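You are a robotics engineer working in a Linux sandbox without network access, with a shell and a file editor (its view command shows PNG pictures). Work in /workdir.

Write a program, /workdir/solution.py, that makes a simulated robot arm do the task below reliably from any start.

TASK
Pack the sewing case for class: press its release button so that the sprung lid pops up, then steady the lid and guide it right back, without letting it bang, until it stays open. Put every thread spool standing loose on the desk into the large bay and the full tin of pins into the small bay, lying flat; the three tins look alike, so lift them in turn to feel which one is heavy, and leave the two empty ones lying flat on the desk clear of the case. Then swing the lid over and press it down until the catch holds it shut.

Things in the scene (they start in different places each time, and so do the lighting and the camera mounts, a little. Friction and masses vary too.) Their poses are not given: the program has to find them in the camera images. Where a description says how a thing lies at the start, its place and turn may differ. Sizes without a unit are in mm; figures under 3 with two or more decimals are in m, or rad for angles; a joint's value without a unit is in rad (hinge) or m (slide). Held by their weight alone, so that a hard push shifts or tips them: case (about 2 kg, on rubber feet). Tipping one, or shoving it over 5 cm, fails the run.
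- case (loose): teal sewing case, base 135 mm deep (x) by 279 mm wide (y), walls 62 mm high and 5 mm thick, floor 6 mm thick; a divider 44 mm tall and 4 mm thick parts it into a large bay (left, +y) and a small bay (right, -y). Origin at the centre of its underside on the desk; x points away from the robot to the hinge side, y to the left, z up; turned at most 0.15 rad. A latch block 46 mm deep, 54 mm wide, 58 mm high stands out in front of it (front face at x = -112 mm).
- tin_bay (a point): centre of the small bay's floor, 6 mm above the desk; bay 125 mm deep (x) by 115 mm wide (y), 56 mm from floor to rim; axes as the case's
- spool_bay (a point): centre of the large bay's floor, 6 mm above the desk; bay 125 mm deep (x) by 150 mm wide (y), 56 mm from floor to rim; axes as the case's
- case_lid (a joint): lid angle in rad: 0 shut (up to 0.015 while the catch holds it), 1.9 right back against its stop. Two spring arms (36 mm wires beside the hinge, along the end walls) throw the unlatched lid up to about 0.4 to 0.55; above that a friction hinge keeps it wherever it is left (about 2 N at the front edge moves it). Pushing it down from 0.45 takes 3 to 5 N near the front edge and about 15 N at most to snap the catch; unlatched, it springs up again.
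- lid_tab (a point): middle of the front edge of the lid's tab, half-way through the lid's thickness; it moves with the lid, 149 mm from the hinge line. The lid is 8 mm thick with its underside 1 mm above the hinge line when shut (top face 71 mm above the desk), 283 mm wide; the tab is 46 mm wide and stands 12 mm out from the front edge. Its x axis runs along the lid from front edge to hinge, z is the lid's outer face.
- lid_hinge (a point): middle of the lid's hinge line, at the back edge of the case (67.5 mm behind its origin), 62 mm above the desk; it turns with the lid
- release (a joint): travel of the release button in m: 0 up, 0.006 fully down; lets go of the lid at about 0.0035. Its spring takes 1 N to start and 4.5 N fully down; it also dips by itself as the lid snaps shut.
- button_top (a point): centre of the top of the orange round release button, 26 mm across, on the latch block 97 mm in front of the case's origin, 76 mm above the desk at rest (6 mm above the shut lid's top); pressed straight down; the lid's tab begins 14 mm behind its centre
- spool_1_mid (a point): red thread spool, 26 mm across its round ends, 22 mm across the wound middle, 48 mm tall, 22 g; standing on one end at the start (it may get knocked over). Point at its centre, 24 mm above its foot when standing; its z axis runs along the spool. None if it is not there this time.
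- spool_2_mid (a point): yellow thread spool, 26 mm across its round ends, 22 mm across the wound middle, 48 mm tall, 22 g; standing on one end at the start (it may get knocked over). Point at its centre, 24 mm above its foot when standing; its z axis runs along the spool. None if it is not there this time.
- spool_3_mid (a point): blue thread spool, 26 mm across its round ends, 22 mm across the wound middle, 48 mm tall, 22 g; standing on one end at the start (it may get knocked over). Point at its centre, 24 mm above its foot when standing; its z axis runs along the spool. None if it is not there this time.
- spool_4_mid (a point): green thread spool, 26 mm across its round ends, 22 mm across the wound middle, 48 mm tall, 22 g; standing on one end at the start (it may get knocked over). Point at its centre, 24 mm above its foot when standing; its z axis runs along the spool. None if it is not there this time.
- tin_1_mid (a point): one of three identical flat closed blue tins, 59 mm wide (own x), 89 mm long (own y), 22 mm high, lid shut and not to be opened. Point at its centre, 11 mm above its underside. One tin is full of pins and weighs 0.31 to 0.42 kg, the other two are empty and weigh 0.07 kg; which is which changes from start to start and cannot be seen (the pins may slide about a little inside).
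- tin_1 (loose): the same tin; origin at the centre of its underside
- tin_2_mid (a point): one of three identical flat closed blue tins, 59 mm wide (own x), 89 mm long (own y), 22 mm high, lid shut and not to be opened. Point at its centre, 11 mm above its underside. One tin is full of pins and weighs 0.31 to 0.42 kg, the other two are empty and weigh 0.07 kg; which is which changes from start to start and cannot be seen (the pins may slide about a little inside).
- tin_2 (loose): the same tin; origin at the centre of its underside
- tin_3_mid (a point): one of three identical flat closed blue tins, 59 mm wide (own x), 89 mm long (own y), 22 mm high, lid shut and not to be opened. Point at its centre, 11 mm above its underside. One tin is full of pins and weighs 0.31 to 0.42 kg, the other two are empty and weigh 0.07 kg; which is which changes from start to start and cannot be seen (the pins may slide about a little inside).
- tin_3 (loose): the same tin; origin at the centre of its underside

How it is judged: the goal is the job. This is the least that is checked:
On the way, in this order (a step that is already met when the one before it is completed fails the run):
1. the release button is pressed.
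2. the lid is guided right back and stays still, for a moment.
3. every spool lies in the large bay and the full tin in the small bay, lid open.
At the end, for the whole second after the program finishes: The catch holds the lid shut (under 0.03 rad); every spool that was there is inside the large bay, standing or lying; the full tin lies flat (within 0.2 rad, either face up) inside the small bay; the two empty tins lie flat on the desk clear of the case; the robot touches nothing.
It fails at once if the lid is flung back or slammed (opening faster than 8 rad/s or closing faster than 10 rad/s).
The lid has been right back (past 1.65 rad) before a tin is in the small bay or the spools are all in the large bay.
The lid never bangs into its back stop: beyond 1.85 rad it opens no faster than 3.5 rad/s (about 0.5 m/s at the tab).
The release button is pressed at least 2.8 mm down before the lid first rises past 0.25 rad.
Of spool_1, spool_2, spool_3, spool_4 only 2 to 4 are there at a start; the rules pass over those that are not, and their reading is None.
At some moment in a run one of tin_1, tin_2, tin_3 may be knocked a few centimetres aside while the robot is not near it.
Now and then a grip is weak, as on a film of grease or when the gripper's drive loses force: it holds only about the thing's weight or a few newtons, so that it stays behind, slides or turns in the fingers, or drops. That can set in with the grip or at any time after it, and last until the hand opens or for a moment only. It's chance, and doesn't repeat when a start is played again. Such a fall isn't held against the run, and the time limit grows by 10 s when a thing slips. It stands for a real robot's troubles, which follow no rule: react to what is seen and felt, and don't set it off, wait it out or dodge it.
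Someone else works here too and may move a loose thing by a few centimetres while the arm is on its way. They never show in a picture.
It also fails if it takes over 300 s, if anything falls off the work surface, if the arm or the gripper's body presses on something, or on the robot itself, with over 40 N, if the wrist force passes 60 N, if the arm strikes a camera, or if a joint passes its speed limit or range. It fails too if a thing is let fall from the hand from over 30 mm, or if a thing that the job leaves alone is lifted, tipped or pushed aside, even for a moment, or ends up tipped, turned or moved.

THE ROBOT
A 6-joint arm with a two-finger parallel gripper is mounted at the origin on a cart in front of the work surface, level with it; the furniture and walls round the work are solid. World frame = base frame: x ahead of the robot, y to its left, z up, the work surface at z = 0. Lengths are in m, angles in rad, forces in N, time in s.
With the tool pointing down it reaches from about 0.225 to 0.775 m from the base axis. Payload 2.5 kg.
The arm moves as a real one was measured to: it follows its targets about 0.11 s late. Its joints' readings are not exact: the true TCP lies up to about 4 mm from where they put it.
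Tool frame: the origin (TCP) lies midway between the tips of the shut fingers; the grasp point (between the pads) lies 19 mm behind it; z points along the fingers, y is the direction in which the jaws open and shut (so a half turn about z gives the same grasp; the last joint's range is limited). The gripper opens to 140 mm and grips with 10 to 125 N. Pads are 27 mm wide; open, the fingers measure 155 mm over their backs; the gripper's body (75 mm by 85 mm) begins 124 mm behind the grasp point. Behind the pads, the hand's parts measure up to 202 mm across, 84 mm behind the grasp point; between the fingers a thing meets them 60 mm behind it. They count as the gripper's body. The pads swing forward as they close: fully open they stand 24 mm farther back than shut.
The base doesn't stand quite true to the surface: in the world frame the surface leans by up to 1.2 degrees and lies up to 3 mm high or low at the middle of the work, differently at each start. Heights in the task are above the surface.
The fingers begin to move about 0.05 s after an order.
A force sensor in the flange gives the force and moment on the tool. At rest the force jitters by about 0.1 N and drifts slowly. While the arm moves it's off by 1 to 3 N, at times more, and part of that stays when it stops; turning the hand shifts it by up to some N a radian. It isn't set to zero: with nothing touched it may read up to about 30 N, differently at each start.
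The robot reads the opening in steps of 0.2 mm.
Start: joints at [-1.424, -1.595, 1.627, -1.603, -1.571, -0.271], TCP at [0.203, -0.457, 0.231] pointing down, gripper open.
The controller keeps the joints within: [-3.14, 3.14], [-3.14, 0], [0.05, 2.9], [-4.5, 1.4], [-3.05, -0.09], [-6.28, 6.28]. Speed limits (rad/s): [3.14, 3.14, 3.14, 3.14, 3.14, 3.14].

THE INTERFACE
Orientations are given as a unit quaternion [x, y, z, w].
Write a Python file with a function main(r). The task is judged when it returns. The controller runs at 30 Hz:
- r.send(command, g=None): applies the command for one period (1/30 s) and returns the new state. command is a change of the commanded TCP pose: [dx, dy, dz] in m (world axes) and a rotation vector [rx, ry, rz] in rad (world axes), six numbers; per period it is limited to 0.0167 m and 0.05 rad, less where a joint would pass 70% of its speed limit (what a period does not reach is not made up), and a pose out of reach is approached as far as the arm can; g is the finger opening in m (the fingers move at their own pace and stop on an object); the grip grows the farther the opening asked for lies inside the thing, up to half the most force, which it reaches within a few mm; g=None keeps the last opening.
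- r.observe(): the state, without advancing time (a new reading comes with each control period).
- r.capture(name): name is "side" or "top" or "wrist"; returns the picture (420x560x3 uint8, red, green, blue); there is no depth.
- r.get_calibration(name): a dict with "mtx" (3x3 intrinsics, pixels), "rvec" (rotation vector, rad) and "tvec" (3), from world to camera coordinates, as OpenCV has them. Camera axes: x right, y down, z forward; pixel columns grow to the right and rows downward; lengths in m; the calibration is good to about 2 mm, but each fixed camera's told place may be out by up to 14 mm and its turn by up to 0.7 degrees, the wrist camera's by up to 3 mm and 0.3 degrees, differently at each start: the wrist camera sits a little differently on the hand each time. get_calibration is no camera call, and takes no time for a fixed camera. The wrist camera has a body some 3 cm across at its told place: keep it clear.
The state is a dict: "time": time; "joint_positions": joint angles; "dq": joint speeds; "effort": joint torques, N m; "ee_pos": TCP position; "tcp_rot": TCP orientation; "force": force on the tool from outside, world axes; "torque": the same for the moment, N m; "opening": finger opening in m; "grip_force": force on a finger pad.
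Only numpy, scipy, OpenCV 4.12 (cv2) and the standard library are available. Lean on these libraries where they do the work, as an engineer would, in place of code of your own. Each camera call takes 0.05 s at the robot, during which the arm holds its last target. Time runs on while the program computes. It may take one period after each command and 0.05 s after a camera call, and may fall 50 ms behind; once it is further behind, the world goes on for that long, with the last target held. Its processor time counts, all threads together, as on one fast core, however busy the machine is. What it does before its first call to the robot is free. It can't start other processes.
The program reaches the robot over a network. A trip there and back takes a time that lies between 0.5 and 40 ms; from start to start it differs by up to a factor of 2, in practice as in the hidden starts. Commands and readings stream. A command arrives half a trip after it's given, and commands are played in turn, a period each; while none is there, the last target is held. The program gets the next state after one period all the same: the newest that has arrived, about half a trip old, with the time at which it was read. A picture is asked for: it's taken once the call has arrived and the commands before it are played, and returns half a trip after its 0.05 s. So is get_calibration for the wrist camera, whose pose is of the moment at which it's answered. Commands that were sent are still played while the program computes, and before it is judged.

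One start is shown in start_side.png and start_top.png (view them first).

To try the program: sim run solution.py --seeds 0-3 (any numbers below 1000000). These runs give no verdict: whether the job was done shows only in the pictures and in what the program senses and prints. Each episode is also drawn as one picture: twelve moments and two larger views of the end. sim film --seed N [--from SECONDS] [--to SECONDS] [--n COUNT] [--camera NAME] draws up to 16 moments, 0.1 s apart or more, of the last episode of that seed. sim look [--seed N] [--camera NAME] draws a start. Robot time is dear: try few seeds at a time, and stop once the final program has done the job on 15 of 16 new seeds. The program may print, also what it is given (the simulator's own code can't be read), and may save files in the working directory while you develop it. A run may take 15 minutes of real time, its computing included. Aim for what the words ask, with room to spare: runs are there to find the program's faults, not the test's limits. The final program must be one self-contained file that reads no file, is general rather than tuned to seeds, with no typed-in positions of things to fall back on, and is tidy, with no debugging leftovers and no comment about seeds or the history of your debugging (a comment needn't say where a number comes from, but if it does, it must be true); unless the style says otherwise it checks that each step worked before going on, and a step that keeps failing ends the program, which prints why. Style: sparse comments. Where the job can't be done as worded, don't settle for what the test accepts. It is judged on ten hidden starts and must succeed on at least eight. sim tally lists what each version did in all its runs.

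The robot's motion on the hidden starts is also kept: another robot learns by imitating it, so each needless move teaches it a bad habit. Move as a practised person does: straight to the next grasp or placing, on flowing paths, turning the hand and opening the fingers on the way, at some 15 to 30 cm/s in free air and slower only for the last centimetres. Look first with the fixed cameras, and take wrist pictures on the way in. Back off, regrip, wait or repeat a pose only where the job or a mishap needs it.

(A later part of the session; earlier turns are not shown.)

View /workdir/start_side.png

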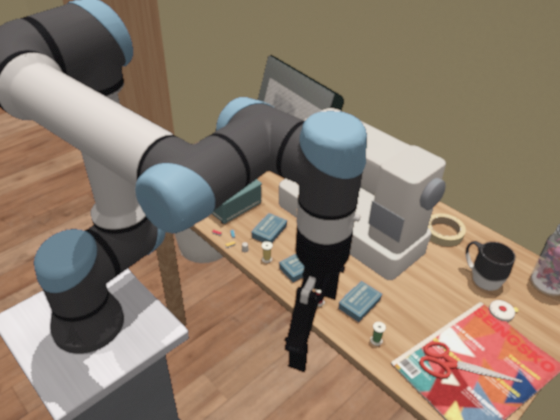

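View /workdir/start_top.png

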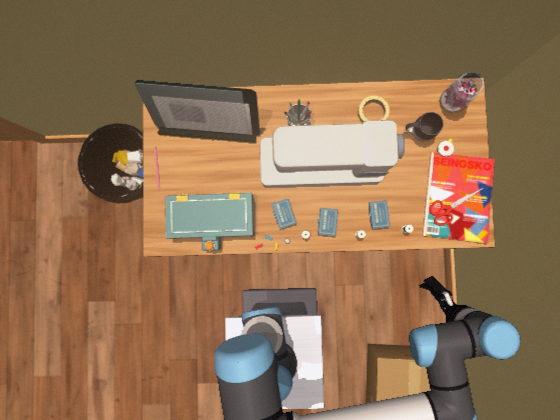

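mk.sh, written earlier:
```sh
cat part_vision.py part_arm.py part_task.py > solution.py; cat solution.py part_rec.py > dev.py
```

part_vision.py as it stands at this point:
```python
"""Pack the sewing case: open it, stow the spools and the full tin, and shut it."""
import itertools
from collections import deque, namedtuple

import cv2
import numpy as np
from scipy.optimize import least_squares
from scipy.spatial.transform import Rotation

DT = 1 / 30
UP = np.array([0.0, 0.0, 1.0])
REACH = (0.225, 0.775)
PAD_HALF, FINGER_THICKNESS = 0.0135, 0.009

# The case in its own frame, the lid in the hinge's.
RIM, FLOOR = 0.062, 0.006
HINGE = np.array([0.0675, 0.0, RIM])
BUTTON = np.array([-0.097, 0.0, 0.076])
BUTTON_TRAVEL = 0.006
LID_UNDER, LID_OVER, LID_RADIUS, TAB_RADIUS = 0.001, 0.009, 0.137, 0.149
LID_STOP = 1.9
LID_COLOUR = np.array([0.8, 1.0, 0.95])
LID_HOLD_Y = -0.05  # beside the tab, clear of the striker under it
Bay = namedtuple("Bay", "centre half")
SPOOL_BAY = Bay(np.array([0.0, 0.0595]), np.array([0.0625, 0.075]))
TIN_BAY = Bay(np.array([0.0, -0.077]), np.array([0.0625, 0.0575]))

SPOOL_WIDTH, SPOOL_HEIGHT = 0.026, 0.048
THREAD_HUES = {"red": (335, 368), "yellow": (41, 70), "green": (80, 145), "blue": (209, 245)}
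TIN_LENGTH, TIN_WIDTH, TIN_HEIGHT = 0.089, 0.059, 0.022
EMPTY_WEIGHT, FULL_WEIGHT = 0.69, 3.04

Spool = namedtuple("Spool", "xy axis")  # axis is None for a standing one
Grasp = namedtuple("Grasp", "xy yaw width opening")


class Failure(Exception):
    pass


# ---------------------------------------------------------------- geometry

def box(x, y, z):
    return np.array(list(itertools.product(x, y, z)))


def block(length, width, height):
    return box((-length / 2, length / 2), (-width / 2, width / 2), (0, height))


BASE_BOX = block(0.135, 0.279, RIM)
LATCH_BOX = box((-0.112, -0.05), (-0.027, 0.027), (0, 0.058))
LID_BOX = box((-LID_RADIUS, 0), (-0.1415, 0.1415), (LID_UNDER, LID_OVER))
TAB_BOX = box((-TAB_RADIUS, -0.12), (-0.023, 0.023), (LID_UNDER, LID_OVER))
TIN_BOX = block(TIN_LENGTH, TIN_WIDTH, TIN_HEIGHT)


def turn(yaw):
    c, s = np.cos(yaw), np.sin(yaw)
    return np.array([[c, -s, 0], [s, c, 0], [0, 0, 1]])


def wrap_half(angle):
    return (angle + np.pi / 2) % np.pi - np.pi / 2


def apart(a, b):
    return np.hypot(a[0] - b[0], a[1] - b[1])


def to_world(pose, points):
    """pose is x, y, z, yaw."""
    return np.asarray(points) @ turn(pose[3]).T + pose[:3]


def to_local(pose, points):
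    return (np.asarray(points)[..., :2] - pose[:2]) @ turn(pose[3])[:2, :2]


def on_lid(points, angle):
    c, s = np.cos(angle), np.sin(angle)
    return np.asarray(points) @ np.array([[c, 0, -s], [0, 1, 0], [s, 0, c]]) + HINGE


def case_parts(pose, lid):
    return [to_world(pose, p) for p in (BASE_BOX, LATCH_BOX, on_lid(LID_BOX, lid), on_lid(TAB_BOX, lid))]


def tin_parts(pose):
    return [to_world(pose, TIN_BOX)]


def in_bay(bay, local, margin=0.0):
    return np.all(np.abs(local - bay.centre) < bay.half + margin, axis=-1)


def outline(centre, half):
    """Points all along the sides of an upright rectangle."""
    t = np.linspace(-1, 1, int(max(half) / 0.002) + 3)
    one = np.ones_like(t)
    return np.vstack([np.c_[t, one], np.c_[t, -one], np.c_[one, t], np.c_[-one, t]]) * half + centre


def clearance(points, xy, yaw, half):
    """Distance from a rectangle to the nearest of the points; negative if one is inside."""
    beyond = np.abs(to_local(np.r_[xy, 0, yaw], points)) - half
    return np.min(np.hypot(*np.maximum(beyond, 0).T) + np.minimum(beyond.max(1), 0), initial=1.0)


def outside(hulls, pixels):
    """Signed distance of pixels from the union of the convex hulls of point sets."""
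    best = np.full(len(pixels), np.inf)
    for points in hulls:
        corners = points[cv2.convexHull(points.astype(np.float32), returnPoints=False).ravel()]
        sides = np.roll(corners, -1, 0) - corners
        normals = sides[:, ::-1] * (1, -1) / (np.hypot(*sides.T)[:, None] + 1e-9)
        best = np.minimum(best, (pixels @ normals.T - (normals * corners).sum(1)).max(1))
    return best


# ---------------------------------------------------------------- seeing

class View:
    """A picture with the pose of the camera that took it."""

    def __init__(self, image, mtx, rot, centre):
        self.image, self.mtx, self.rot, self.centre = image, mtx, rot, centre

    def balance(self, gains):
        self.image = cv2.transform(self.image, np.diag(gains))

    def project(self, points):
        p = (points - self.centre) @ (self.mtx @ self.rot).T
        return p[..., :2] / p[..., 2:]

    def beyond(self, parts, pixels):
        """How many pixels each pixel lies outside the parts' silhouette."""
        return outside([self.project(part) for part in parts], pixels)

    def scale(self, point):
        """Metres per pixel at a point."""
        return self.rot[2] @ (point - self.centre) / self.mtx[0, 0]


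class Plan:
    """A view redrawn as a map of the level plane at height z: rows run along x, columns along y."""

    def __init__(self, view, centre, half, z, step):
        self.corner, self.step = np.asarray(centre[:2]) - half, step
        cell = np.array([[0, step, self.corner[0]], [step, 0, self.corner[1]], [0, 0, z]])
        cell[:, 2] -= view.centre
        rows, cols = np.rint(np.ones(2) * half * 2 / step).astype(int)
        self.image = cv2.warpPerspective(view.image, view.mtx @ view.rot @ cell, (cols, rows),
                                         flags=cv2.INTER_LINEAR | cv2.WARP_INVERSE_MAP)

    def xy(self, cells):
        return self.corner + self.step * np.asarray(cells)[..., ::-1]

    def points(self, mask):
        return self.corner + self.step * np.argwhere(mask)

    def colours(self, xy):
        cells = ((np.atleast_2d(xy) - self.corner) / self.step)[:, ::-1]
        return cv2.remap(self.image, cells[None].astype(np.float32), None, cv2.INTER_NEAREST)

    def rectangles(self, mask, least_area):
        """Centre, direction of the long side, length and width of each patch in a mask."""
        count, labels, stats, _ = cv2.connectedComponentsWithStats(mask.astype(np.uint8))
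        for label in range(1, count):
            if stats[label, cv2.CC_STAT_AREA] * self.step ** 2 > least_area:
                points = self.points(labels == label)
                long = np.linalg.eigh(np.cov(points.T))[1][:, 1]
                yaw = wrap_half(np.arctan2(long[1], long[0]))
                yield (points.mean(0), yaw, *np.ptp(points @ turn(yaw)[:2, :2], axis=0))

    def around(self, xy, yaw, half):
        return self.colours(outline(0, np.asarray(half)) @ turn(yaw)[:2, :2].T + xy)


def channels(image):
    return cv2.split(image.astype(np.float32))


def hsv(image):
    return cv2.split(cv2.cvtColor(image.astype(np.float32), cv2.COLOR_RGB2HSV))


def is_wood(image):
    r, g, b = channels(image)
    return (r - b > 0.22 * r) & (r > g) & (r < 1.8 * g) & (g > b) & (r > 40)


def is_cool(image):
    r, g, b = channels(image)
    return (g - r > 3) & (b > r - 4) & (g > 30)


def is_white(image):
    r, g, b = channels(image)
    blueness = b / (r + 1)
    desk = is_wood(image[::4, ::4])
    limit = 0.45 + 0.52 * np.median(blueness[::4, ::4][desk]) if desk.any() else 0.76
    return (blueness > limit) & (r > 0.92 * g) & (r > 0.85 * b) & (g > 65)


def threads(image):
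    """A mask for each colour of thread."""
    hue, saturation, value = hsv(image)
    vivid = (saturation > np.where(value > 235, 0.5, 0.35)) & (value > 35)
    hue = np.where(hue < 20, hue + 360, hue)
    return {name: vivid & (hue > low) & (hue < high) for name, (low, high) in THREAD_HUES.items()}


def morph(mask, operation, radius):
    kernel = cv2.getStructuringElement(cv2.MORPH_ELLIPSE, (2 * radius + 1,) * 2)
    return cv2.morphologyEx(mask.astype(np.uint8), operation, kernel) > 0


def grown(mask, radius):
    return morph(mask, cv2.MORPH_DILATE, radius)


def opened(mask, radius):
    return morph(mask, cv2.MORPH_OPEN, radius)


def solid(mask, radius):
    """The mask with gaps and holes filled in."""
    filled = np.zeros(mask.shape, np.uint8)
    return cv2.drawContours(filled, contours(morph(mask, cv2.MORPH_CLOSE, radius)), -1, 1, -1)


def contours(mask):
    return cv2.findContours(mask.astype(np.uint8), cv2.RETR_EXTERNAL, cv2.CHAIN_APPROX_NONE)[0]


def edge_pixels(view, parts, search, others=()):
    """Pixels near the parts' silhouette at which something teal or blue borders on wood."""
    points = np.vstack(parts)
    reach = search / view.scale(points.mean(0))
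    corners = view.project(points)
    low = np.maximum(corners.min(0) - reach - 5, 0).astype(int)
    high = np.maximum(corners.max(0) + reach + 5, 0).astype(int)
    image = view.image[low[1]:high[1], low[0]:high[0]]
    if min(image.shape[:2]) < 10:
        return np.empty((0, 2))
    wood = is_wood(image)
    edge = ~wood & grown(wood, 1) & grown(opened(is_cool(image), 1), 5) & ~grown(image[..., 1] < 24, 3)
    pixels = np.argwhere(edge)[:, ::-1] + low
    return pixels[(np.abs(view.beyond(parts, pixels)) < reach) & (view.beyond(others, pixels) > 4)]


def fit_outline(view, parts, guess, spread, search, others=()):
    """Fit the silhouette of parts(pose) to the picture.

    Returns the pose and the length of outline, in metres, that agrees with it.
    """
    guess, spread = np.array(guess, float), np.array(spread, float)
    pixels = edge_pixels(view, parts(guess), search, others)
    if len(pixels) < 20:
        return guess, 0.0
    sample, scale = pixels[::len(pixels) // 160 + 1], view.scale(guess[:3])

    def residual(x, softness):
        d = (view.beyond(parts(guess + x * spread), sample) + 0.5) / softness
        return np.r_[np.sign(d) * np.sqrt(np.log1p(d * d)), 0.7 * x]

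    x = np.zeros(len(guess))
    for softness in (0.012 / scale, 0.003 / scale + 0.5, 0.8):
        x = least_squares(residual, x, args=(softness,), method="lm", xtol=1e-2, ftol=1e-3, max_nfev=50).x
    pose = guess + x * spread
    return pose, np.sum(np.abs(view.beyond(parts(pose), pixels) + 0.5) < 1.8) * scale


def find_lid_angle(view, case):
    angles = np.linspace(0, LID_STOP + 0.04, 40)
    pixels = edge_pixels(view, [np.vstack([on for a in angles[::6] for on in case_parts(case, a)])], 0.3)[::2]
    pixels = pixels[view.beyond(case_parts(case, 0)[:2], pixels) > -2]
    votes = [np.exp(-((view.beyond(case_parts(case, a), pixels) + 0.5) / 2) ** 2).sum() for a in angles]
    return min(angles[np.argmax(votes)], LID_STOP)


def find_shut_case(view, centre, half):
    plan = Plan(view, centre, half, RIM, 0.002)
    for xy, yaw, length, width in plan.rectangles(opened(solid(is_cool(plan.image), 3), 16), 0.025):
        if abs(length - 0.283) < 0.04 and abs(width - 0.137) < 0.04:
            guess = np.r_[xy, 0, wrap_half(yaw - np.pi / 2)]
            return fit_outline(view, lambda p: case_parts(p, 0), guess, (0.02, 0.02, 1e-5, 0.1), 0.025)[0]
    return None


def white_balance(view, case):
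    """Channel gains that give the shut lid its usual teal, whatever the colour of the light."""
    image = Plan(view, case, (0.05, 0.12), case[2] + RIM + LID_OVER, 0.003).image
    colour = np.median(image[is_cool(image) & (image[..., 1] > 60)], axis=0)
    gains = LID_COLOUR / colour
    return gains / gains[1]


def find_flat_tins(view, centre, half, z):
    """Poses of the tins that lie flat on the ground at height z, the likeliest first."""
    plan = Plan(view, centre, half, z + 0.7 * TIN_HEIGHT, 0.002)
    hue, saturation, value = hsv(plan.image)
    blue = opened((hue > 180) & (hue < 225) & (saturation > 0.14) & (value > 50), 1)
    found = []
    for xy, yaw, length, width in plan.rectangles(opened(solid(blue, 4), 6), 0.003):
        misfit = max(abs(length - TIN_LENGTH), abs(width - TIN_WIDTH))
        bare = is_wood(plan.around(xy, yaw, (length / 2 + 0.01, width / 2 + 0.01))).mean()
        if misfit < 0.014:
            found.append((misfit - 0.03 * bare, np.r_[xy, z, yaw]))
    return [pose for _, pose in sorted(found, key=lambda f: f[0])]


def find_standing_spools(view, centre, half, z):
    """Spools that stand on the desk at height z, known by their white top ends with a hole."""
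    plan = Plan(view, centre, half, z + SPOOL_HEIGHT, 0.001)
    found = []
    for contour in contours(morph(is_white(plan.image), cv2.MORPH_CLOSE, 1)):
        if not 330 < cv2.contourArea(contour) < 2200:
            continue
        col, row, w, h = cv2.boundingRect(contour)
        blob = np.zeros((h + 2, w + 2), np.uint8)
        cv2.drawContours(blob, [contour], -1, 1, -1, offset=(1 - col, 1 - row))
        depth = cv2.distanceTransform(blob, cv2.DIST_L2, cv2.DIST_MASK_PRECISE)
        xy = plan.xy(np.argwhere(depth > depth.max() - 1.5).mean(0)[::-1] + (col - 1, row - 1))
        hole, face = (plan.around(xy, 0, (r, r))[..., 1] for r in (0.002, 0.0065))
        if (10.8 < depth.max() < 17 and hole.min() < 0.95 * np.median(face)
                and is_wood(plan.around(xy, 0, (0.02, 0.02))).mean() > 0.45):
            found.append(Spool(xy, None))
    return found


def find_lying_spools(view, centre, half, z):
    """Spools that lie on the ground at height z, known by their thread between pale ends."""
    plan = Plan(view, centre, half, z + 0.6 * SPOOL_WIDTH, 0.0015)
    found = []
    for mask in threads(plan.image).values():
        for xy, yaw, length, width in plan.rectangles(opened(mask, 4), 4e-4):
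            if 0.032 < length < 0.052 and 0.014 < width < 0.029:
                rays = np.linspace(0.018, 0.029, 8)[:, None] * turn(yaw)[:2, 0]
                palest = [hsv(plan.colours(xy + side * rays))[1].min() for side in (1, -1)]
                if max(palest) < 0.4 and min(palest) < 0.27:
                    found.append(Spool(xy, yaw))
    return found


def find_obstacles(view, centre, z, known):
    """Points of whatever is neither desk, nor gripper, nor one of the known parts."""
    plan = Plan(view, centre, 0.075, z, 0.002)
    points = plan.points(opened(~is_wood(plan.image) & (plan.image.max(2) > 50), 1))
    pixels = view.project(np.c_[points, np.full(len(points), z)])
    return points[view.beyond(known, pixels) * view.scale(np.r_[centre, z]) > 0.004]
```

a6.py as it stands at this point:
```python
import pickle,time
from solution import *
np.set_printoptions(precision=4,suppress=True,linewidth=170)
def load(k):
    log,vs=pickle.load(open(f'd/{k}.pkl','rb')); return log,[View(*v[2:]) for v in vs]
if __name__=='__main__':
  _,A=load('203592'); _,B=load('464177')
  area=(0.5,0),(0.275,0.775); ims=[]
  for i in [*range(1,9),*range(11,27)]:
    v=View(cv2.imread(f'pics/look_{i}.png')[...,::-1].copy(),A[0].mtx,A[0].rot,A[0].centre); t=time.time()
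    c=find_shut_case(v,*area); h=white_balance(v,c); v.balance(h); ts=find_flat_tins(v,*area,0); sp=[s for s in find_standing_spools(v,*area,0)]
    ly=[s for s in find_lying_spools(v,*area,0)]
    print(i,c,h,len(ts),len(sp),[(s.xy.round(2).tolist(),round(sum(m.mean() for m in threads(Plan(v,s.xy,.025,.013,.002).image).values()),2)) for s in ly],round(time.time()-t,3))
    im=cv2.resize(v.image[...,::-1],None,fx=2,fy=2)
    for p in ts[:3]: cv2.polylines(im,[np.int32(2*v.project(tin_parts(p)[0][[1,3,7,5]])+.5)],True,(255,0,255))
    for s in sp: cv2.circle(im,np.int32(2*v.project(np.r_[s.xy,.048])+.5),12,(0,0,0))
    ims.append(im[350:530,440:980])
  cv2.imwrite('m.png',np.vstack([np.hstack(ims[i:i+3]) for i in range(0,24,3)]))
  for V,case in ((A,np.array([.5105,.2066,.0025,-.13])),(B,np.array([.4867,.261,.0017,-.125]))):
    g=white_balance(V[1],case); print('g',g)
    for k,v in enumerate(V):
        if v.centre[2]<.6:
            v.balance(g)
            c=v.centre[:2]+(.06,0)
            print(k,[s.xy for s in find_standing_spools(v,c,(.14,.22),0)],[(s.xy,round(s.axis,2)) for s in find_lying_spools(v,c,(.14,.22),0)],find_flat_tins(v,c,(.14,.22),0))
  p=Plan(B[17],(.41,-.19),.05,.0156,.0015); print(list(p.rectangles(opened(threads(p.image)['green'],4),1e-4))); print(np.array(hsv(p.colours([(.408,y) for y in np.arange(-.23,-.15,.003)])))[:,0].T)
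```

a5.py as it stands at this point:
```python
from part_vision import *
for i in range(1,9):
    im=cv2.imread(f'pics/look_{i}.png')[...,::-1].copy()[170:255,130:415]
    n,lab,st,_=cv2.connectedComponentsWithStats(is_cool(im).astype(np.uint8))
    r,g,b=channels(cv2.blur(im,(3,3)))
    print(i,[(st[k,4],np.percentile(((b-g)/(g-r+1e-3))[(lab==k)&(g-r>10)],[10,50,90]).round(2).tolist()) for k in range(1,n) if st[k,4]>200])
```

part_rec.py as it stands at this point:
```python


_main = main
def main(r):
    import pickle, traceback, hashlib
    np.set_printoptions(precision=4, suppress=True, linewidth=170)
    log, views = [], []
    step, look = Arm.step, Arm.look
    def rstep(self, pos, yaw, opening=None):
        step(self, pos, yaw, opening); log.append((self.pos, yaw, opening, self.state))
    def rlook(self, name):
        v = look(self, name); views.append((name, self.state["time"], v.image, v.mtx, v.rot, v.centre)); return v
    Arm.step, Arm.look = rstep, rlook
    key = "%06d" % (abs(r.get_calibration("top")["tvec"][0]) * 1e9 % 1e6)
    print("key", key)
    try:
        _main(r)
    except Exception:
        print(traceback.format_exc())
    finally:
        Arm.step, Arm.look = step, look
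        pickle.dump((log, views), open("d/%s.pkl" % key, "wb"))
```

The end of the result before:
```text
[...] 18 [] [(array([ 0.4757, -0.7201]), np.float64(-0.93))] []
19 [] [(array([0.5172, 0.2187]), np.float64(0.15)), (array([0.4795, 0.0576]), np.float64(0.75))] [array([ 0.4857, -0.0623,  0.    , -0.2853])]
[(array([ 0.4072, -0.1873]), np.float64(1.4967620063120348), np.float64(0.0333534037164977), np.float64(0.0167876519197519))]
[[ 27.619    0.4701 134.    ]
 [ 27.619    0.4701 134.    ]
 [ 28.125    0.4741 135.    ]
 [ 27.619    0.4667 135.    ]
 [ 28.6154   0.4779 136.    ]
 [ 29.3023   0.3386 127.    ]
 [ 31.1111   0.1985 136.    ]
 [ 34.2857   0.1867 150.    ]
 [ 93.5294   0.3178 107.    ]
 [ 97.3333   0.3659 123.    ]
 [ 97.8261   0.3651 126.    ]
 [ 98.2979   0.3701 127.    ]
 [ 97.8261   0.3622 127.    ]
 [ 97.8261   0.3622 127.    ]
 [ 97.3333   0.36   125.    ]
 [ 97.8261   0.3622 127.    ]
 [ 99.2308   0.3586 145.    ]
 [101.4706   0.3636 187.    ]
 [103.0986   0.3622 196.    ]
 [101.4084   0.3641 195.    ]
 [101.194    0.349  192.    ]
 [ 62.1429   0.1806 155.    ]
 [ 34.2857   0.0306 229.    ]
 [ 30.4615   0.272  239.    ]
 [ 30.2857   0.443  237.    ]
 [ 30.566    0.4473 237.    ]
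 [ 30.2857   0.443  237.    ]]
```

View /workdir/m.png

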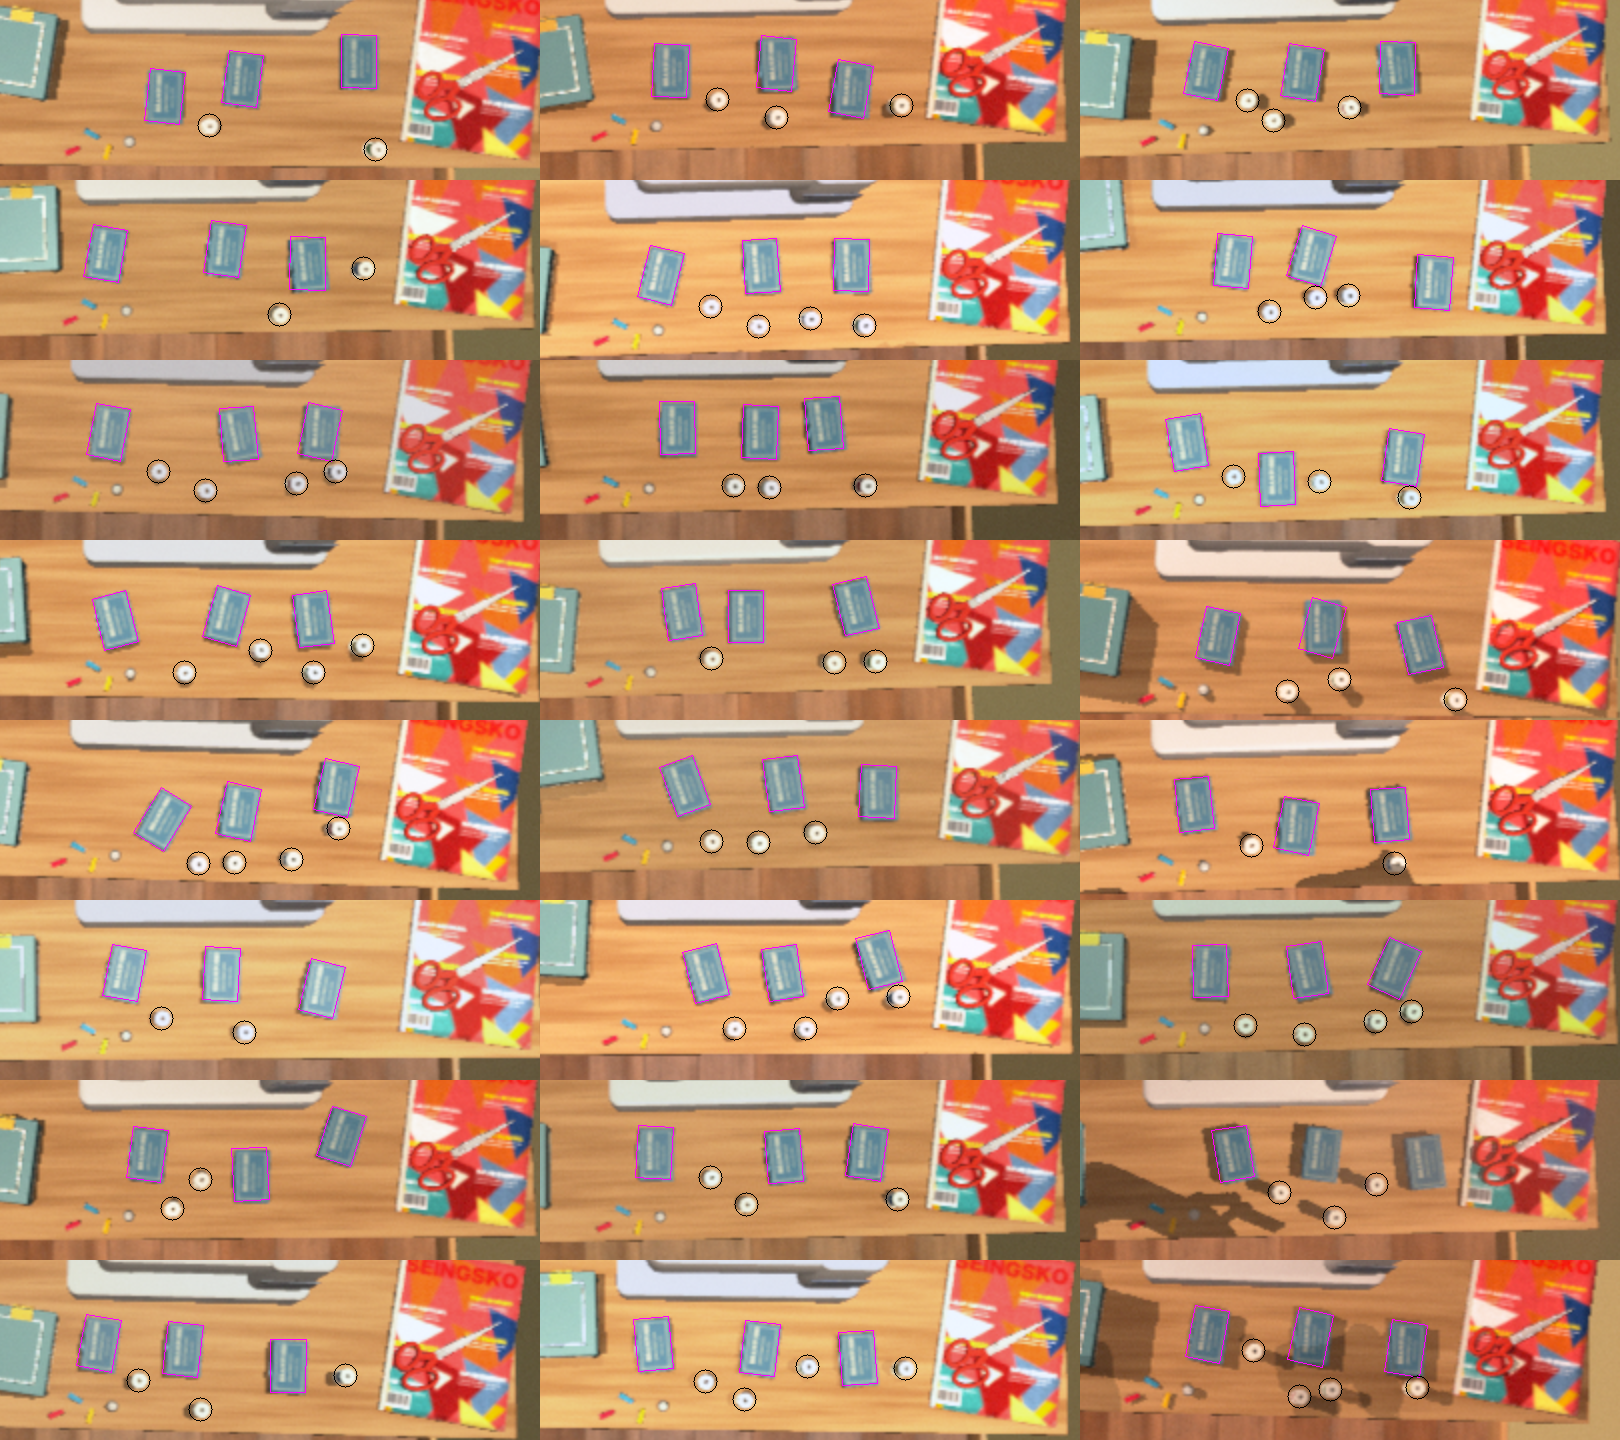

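```bash
cd /workdir; python3 - <<'E'
s=open('part_vision.py').read()
def rep(a,b,n=1):
    global s
    assert s.count(a)>=1,a
    s=s.replace(a,b)
rep('''THREAD_HUES = {"red": (335, 368), "yellow": (41, 70), "green": (80, 145), "blue": (209, 245)}''',
'''# Lowest hue, highest hue and least saturation of red, yellow, green and blue thread.
THREADS = ((335, 368, 0.4), (40, 70, 0.38), (78, 145, 0.24), (209, 245, 0.36))''')
a=s.index("    vivid = (saturation"); b=s.index("def morph")
s=s[:a]+'''    desk = (hue > 20) & (hue < 42) & (saturation > 0.3)
    usable = (value > 35) & ((value < 240) | (saturation > 0.5) | (hue > 70))
    hue = np.where(hue < 20, hue + 360, hue)
    if desk.any():
        usable &= hue > np.median(hue[desk]) + 7
    return [usable & (hue > low) & (hue < high) & (saturation > least) for low, high, least in THREADS]


'''+s[b:]
rep("threads(plan.image).values()","threads(plan.image)")
rep("cv2.contourArea(contour) < 2200","cv2.contourArea(contour) < 1600")
rep('''    blue = opened((hue > 180) & (hue < 225) & (saturation > 0.14) & (value > 50), 1)
''','''    blue = (hue > 180) & (hue < 240) & (saturation > np.where(value > 190, 0.17, 0.08)) & (value > 50)
''')
rep("opened(solid(blue, 4), 6), 0.003","opened(solid(opened(blue, 1), 4), 6), 0.003")
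open('part_vision.py','w').write(s)
s=open('part_task.py').read()
rep(".image).values()",".image)")
open('part_task.py','w').write(s)
E
sh mk.sh; python3 a6.py | cut -c1-230 | head -71 | awk 'NR<=24{print substr($0,1,75)} NR>24' | grep -v '\[\] \[\] \[\]'; sim run dev.py --seeds 4,8
```

```text
seed 4: ran (56.66 s, 0.15 s of it while the program computed)
  peaks (forces smoothed over 0.04 s; joint_speed as a share of its limit): {'wrist_N': 25.68, 'joint_speed': 0.58}
  printed:
    key 464177
    tin weighs 3.6 N 3.6492712502540936 3.347728247784757
    The case is packed and shut.
seed 8: ran (46.99 s, 0.12 s of it while the program computed)
  peaks (forces smoothed over 0.04 s; joint_speed as a share of its limit): {'wrist_N': 23.13, 'joint_speed': 0.58}; upsets: ['spool_1 was moved 16 mm at 8.0 s', 'tin_3 knocked at 19.9 s']
  printed:
    key 958193
    tin weighs 3.9 N 4.005717623150233 3.623358951828104
    The case is packed and shut.
seed 4 drawn, picture: /workdir/pics/film_6_4.png
seed 8 drawn, picture: /workdir/pics/film_6_8.png
2 run
Traceback (most recent call last):
  File "/workdir/a6.py", line 13, in <module>
    print(i,c,h,len(ts),len(sp),[(s.xy.round(2).tolist(),round(sum(m.mean() for m in threads(Plan(v,s.xy,.025,.013,.002).image).values()),2)) for s in ly],round(time.time()-t,3))
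                                                                                     ^^^^^^^^^^^^^^^^^^^^^^^^^^^^^^^^^^^^^^^^^^^^^^^^^
AttributeError: 'list' object has no attribute 'values'
```

```bash
cd /workdir; sed -i "s/.image).values()/.image)/; s/\['green'\]/[2]/" a6.py; python3 a6.py | cut -c1-230 | head -62 | awk 'NR<=24{print substr($0,1,75)} NR>24' | grep -v '\[\] \[\] \[\]'
python3 - <<'E'
s=open('/workdir/part_rec.py').read()
s=s.replace('''    key = ''','''    def trace(name):
        f = getattr(Job, name)
        def g(self, *a, **k):
            t = self.arm.state["time"]; out = f(self, *a, **k)
            if name in LOUD or out is False or out is None and name in ("lift_tin", "approach_tin"):
                print("  %.1f-%.1f %s -> %s" % (t, self.arm.state["time"], name, out if not isinstance(out, View) else ""))
            if name in ("set_down",): print("  %.1f set_down early %.1f" % (self.arm.state["time"], 1e3 * (self.arm.pos[2] - a[0][2])), out)
            if name == "track_case" and (out > 0.003 or out == 0): print("  %.1f case moved %.1f" % (t, out * 1e3))
            if name in ("open_case", "shut_case"): print("  lid", self.lid, self.case, self.desk.plane)
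            if name == "survey" and len(self.spools) != self.unpacked: print("  %.1f survey" % t, self.unpacked, self.spools)
            return out
        setattr(Job, name, g)
    LOUD = "look_wide step_aside put_back back_off recover_spool recount".split()
    if not hasattr(Job, "traced"):
        Job.traced = 1
        for n in LOUD + "survey open_case shut_case track_case set_down press_button reach_down close_on stow_spool lift_tin approach_tin carry_tin see_tin".split(): trace(n)
    key = ''')
s=s.replace('''    finally:
''','''    finally:
        weak = [l[3]["time"] for a, l in zip(log, log[1:]) if a[3]["grip_force"] > 40 and l[3]["grip_force"] <= 40 and (l[2] is None and not any(m[2] is not None and m[2] > m[3]["opening"] for m in log if 0 <= l[3]["time"] - m[3]["time"] < .3))]
        print("grip fell at", np.round(weak, 1))
''')
open('/workdir/part_rec.py','w').write(s)
E
sh mk.sh; python3 - <<'E'
import cv2,numpy as np
cv2.imwrite('/workdir/m.png',np.hstack([cv2.imread(f'/workdir/pics/film_6_{i}.png') for i in (4,8)]))
E
```

View /workdir/m.png

```text
1 [ 0.5605  0.2081  0.     -0.178 ] [0.9833 1.     1.0316] 3 2 [([0.61, 0.1
2 [0.5183 0.2187 0.     0.1259] [1.0151 1.     1.0867] 3 3 [] 0.069
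3 [ 0.52    0.214  -0.     -0.1244] [0.9703 1.     1.0444] 3 3 [([0.58, 0.1
4 [0.5503 0.1976 0.     0.0066] [0.9631 1.     1.0031] 3 2 [([0.62, 0.12], 
5 [ 0.4672  0.2836  0.     -0.1245] [1.0168 1.     1.0397] 3 4 [([0.52, 0.2
6 [ 0.5822  0.2222 -0.      0.0664] [0.9739 1.     1.0701] 3 3 [([0.65, 0.3
7 [ 0.5188  0.2849  0.     -0.0887] [0.9803 1.     1.0018] 3 4 [([0.58, 0.2
8 [0.511  0.2988 0.     0.1331] [1.     1.     1.0179] 3 3 [([0.57, 0.41], 
11 [0.4923 0.2608 0.     0.0808] [0.9378 1.     1.1075] 3 3 [([0.55, 0.37],
12 [ 0.5281  0.2514 -0.      0.0394] [0.9846 1.     1.0364] 3 4 [([0.59, 0.
13 [ 0.4957  0.2363 -0.     -0.1082] [0.9496 1.     1.052 ] 3 3 [([0.55, 0.
14 [ 0.5013  0.2229  0.     -0.1802] [1.0407 1.     1.012 ] 3 3 [] 0.066
15 [ 0.515   0.2578 -0.     -0.1569] [1.0027 1.     1.009 ] 3 4 [([0.57, 0.
16 [0.5912 0.1969 0.     0.1051] [0.9759 1.     1.0277] 3 3 [([0.65, 0.31],
17 [0.4807 0.2243 0.     0.1086] [1.0112 1.     1.0352] 3 2 [([0.54, 0.33],
18 [ 0.5021  0.2352  0.     -0.0075] [0.9629 1.     1.0492] 3 2 [([0.57, 0.
19 [ 0.5841  0.2135 -0.     -0.0688] [1.0262 1.     1.0333] 3 4 [([0.65, 0.
20 [ 0.5095  0.2243  0.     -0.0575] [0.9344 1.     1.1181] 3 4 [([0.57, 0.
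21 [ 0.5153  0.2352 -0.     -0.151 ] [0.9879 1.     1.0534] 3 2 [([0.57, 0.
22 [ 0.4941  0.281  -0.     -0.0173] [0.971  1.     1.0417] 3 3 [([0.56, 0.
23 [0.4956 0.2935 0.     0.0013] [1.0431 1.     1.0272] 2 3 [([0.67, 0.47],
24 [ 0.4984  0.2082  0.     -0.1795] [0.9734 1.     1.0204] 3 3 [([0.25, -0
25 [ 0.5415  0.1979 -0.      0.001 ] [0.9657 1.     1.0476] 3 4 [([0.61, 0.
26 [ 0.5498  0.2631 -0.     -0.1721] [1.032  1.     1.0845] 3 4 [([0.69, 0.
g [1.0252 1.     0.9901]
6 [array([ 0.4449, -0.1304]), array([ 0.4292, -0.2973]), array([ 0.412 , -0.1706])] [] [array([ 0.4813, -0.2216,  0.    , -0.2841])]
9 [array([ 0.4457, -0.3066]), array([ 0.4097, -0.1713])] [] [array([ 0.4927, -0.3715,  0.    ,  0.0191])]
12 [array([ 0.4442, -0.3091])] [] []
15 [] [] [array([ 0.4975, -0.0605,  0.    , -0.1861]), array([ 0.489 , -0.223 ,  0.    , -0.1219])]
16 [] [] [array([ 0.4899, -0.2199,  0.    , -0.146 ]), array([ 0.5047, -0.0632,  0.    , -0.1538])]
17 [] [] [array([ 0.4894, -0.2226,  0.    , -0.1524]), array([ 0.5004, -0.066 ,  0.    , -0.2837]), array([ 0.4932, -0.3792,  0.    ,  0.0141])]
18 [] [] [array([ 0.4922, -0.3783,  0.    ,  0.1055]), array([ 0.4947, -0.2248,  0.    , -0.1274]), array([ 0.5005, -0.0685,  0.    , -0.0463])]
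19 [] [] [array([ 0.4983, -0.0605,  0.    , -0.2281])]
20 [] [] [array([ 0.496 , -0.0611,  0.    ,  0.0206]), array([ 0.5016,  0.1347,  0.    , -0.1216])]
g [1.0258 1.     0.9928]
4 [array([ 0.4326, -0.1429]), array([ 0.4106, -0.3061]), array([ 0.4004, -0.219 ])] [] []
7 [array([ 0.4108, -0.3047]), array([ 0.3978, -0.3939]), array([ 0.4008, -0.2187])] [] [array([ 0.4834, -0.3831,  0.    , -0.2657])]
10 [array([ 0.4081, -0.3042]), array([ 0.3972, -0.3925])] [] []
13 [array([ 0.3965, -0.3912])] [] []
16 [] [] [array([ 0.4864, -0.0603,  0.    , -0.2274])]
18 [] [] [array([ 0.4791,  0.1897,  0.    , -0.2195])]
[]
[[0. 0. 0.]
 [0. 0. 0.]
 [0. 0. 0.]
 [0. 0. 0.]
 [0. 0. 0.]
 [0. 0. 0.]
```

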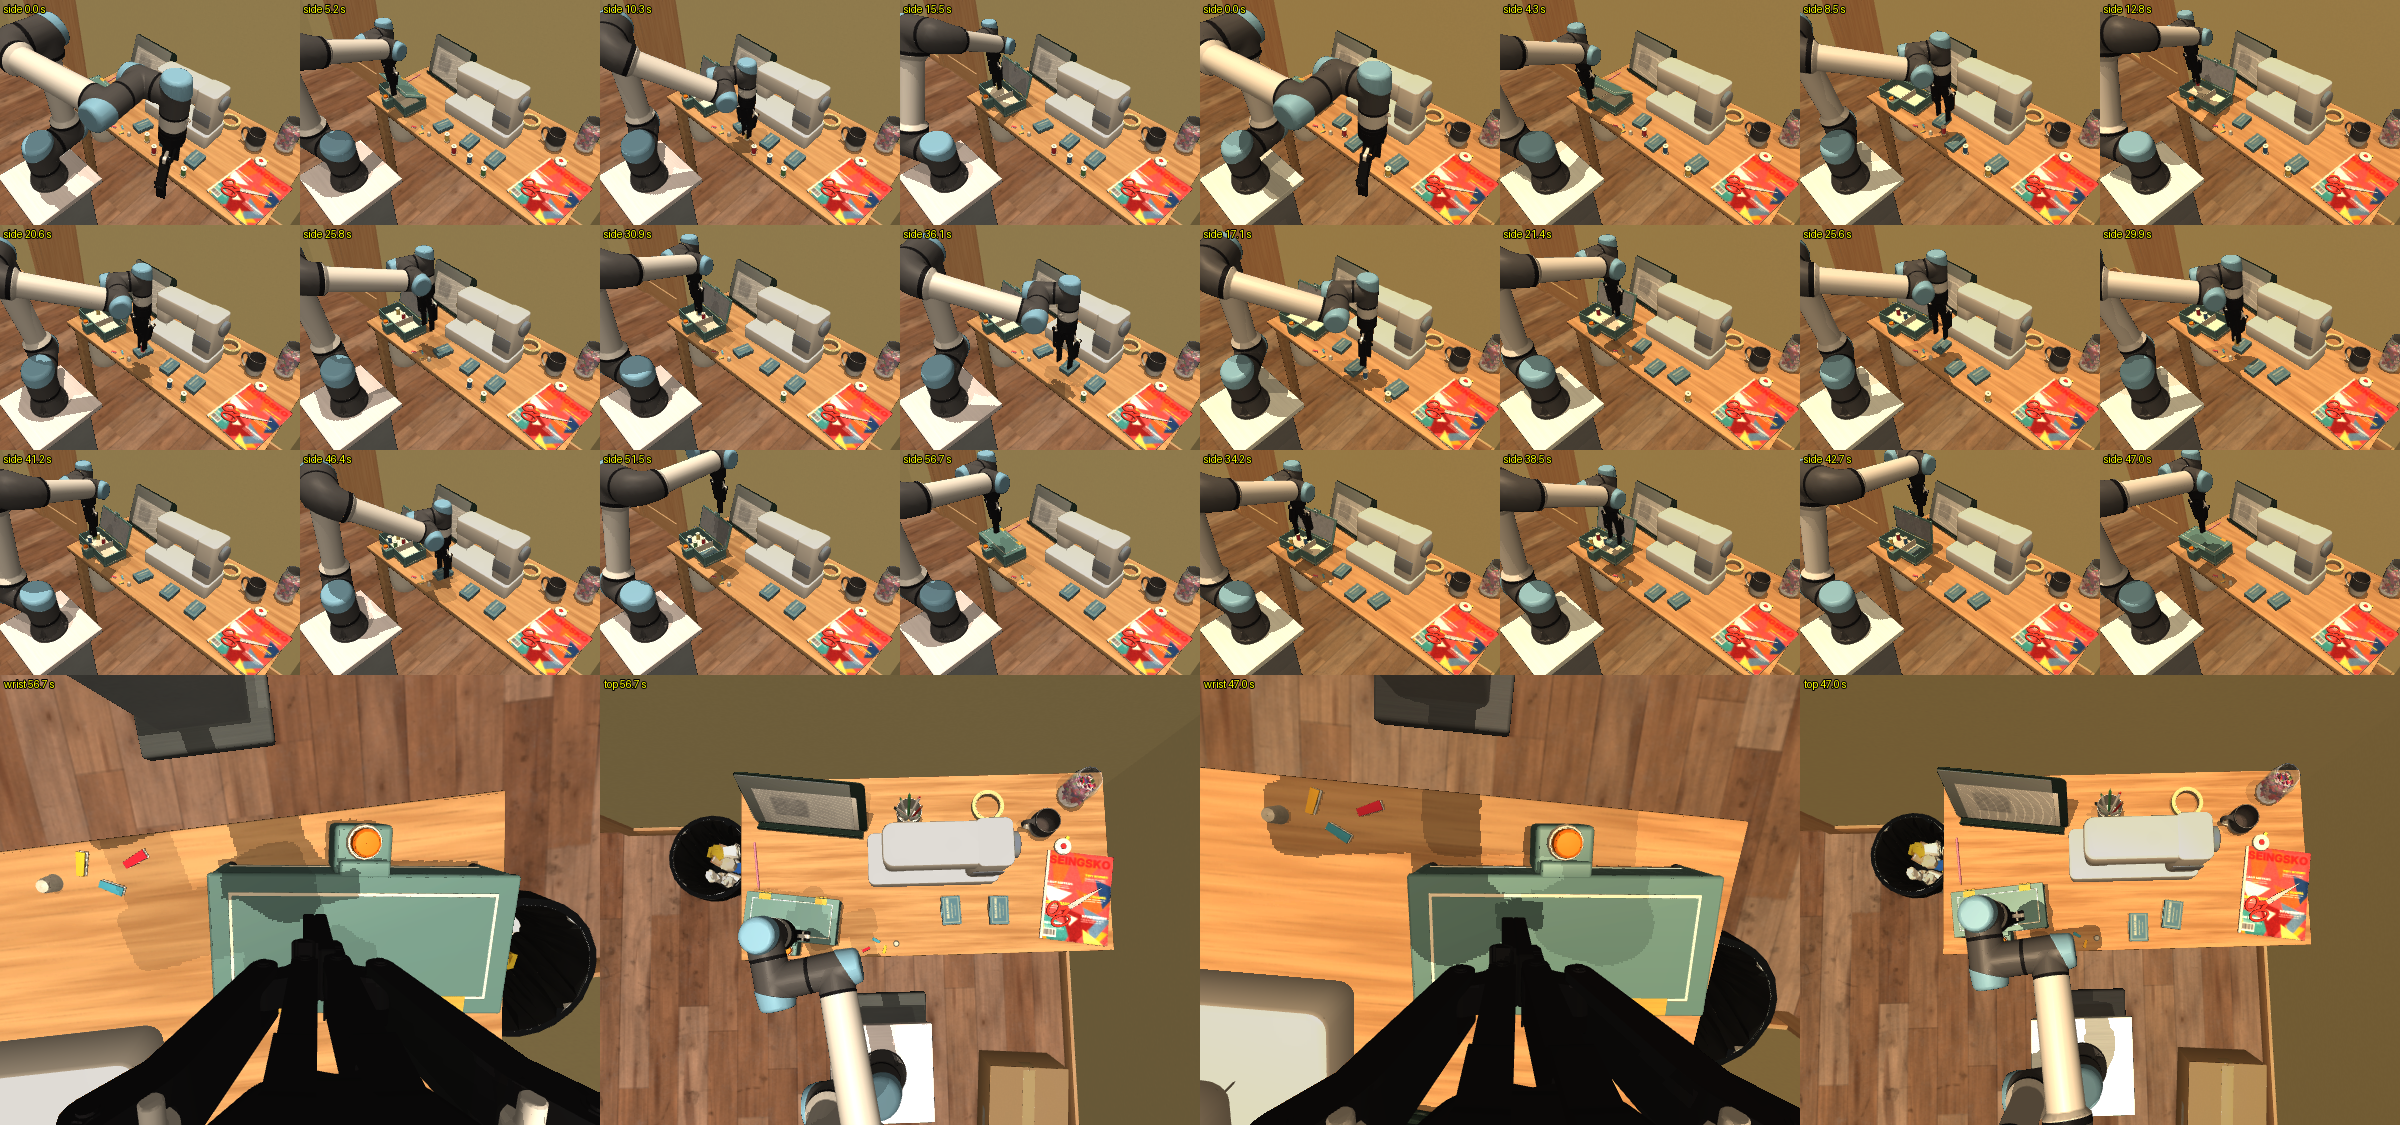

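```bash
cd /workdir; sed -i 's|open("d/%s.pkl" % key|open("d/%s.pkl" % key|; s|key = "%06d" % (abs(r.get_calibration("top")\["tvec"\]\[0\]) \* 1e9 % 1e6)|key = __import__("os").urandom(3).hex()|' part_rec.py; grep -n "key =" part_rec.py
cat > a7.py <<'E'
from a6 import *
_,A=load('203592'); area=(0.5,0),(0.275,0.775); o=[]
for i in (23,20,26):
    v=View(cv2.imread(f'pics/look_{i}.png')[...,::-1].copy(),A[0].mtx,A[0].rot,A[0].centre)
    raw=Plan(v,(.49,-.25),(.07,.25),.015,.002).image
    c=find_shut_case(v,*area); h=white_balance(v,c); v.balance(h)
    p=Plan(v,(.49,-.25),(.07,.25),.015,.002); hue,s,val=hsv(p.image)
    blue = (hue > 180) & (hue < 240) & (s > np.where(val > 190, 0.17, 0.08)) & (val > 50)
    o+=[p.image[...,::-1],np.dstack([blue*255,blue*255,is_cool(raw)*255]).astype(np.uint8)]
    if i==23: print(p.image[35,25:70:2], p.image[35,190:230:3])
cv2.imwrite('m.png',cv2.resize(np.vstack(o),None,fx=4,fy=4,interpolation=0))
E
python3 a7.py
```

View /workdir/m.png

```text
30:    key = __import__("os").urandom(3).hex()
[[125 127 123]
 [115 121 123]
 [122 127 125]
 [123 125 124]
 [116 119 123]
 [126 128 125]
 [119 122 123]
 [129 129 127]
 [167 156 141]
 [158 152 137]
 [130 132 127]
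 [125 126 123]
 [116 115 115]
 [100  95  95]
 [108  87  76]
 [122  86  64]
 [124  88  62]
 [125  89  63]
 [125  89  63]
 [173 120  80]
 [202 139  90]
 [205 140  92]
 [205 140  93]] [[ 99 121 127]
 [110 127 130]
 [ 99 121 127]
 [133 144 139]
 [118 133 135]
 [102 123 129]
 [ 99 120 127]
 [ 96 110 115]
 [107  73  47]
 [104  72  43]
 [143  98  61]
 [200 137  83]
 [201 138  86]
 [199 137  85]]
```

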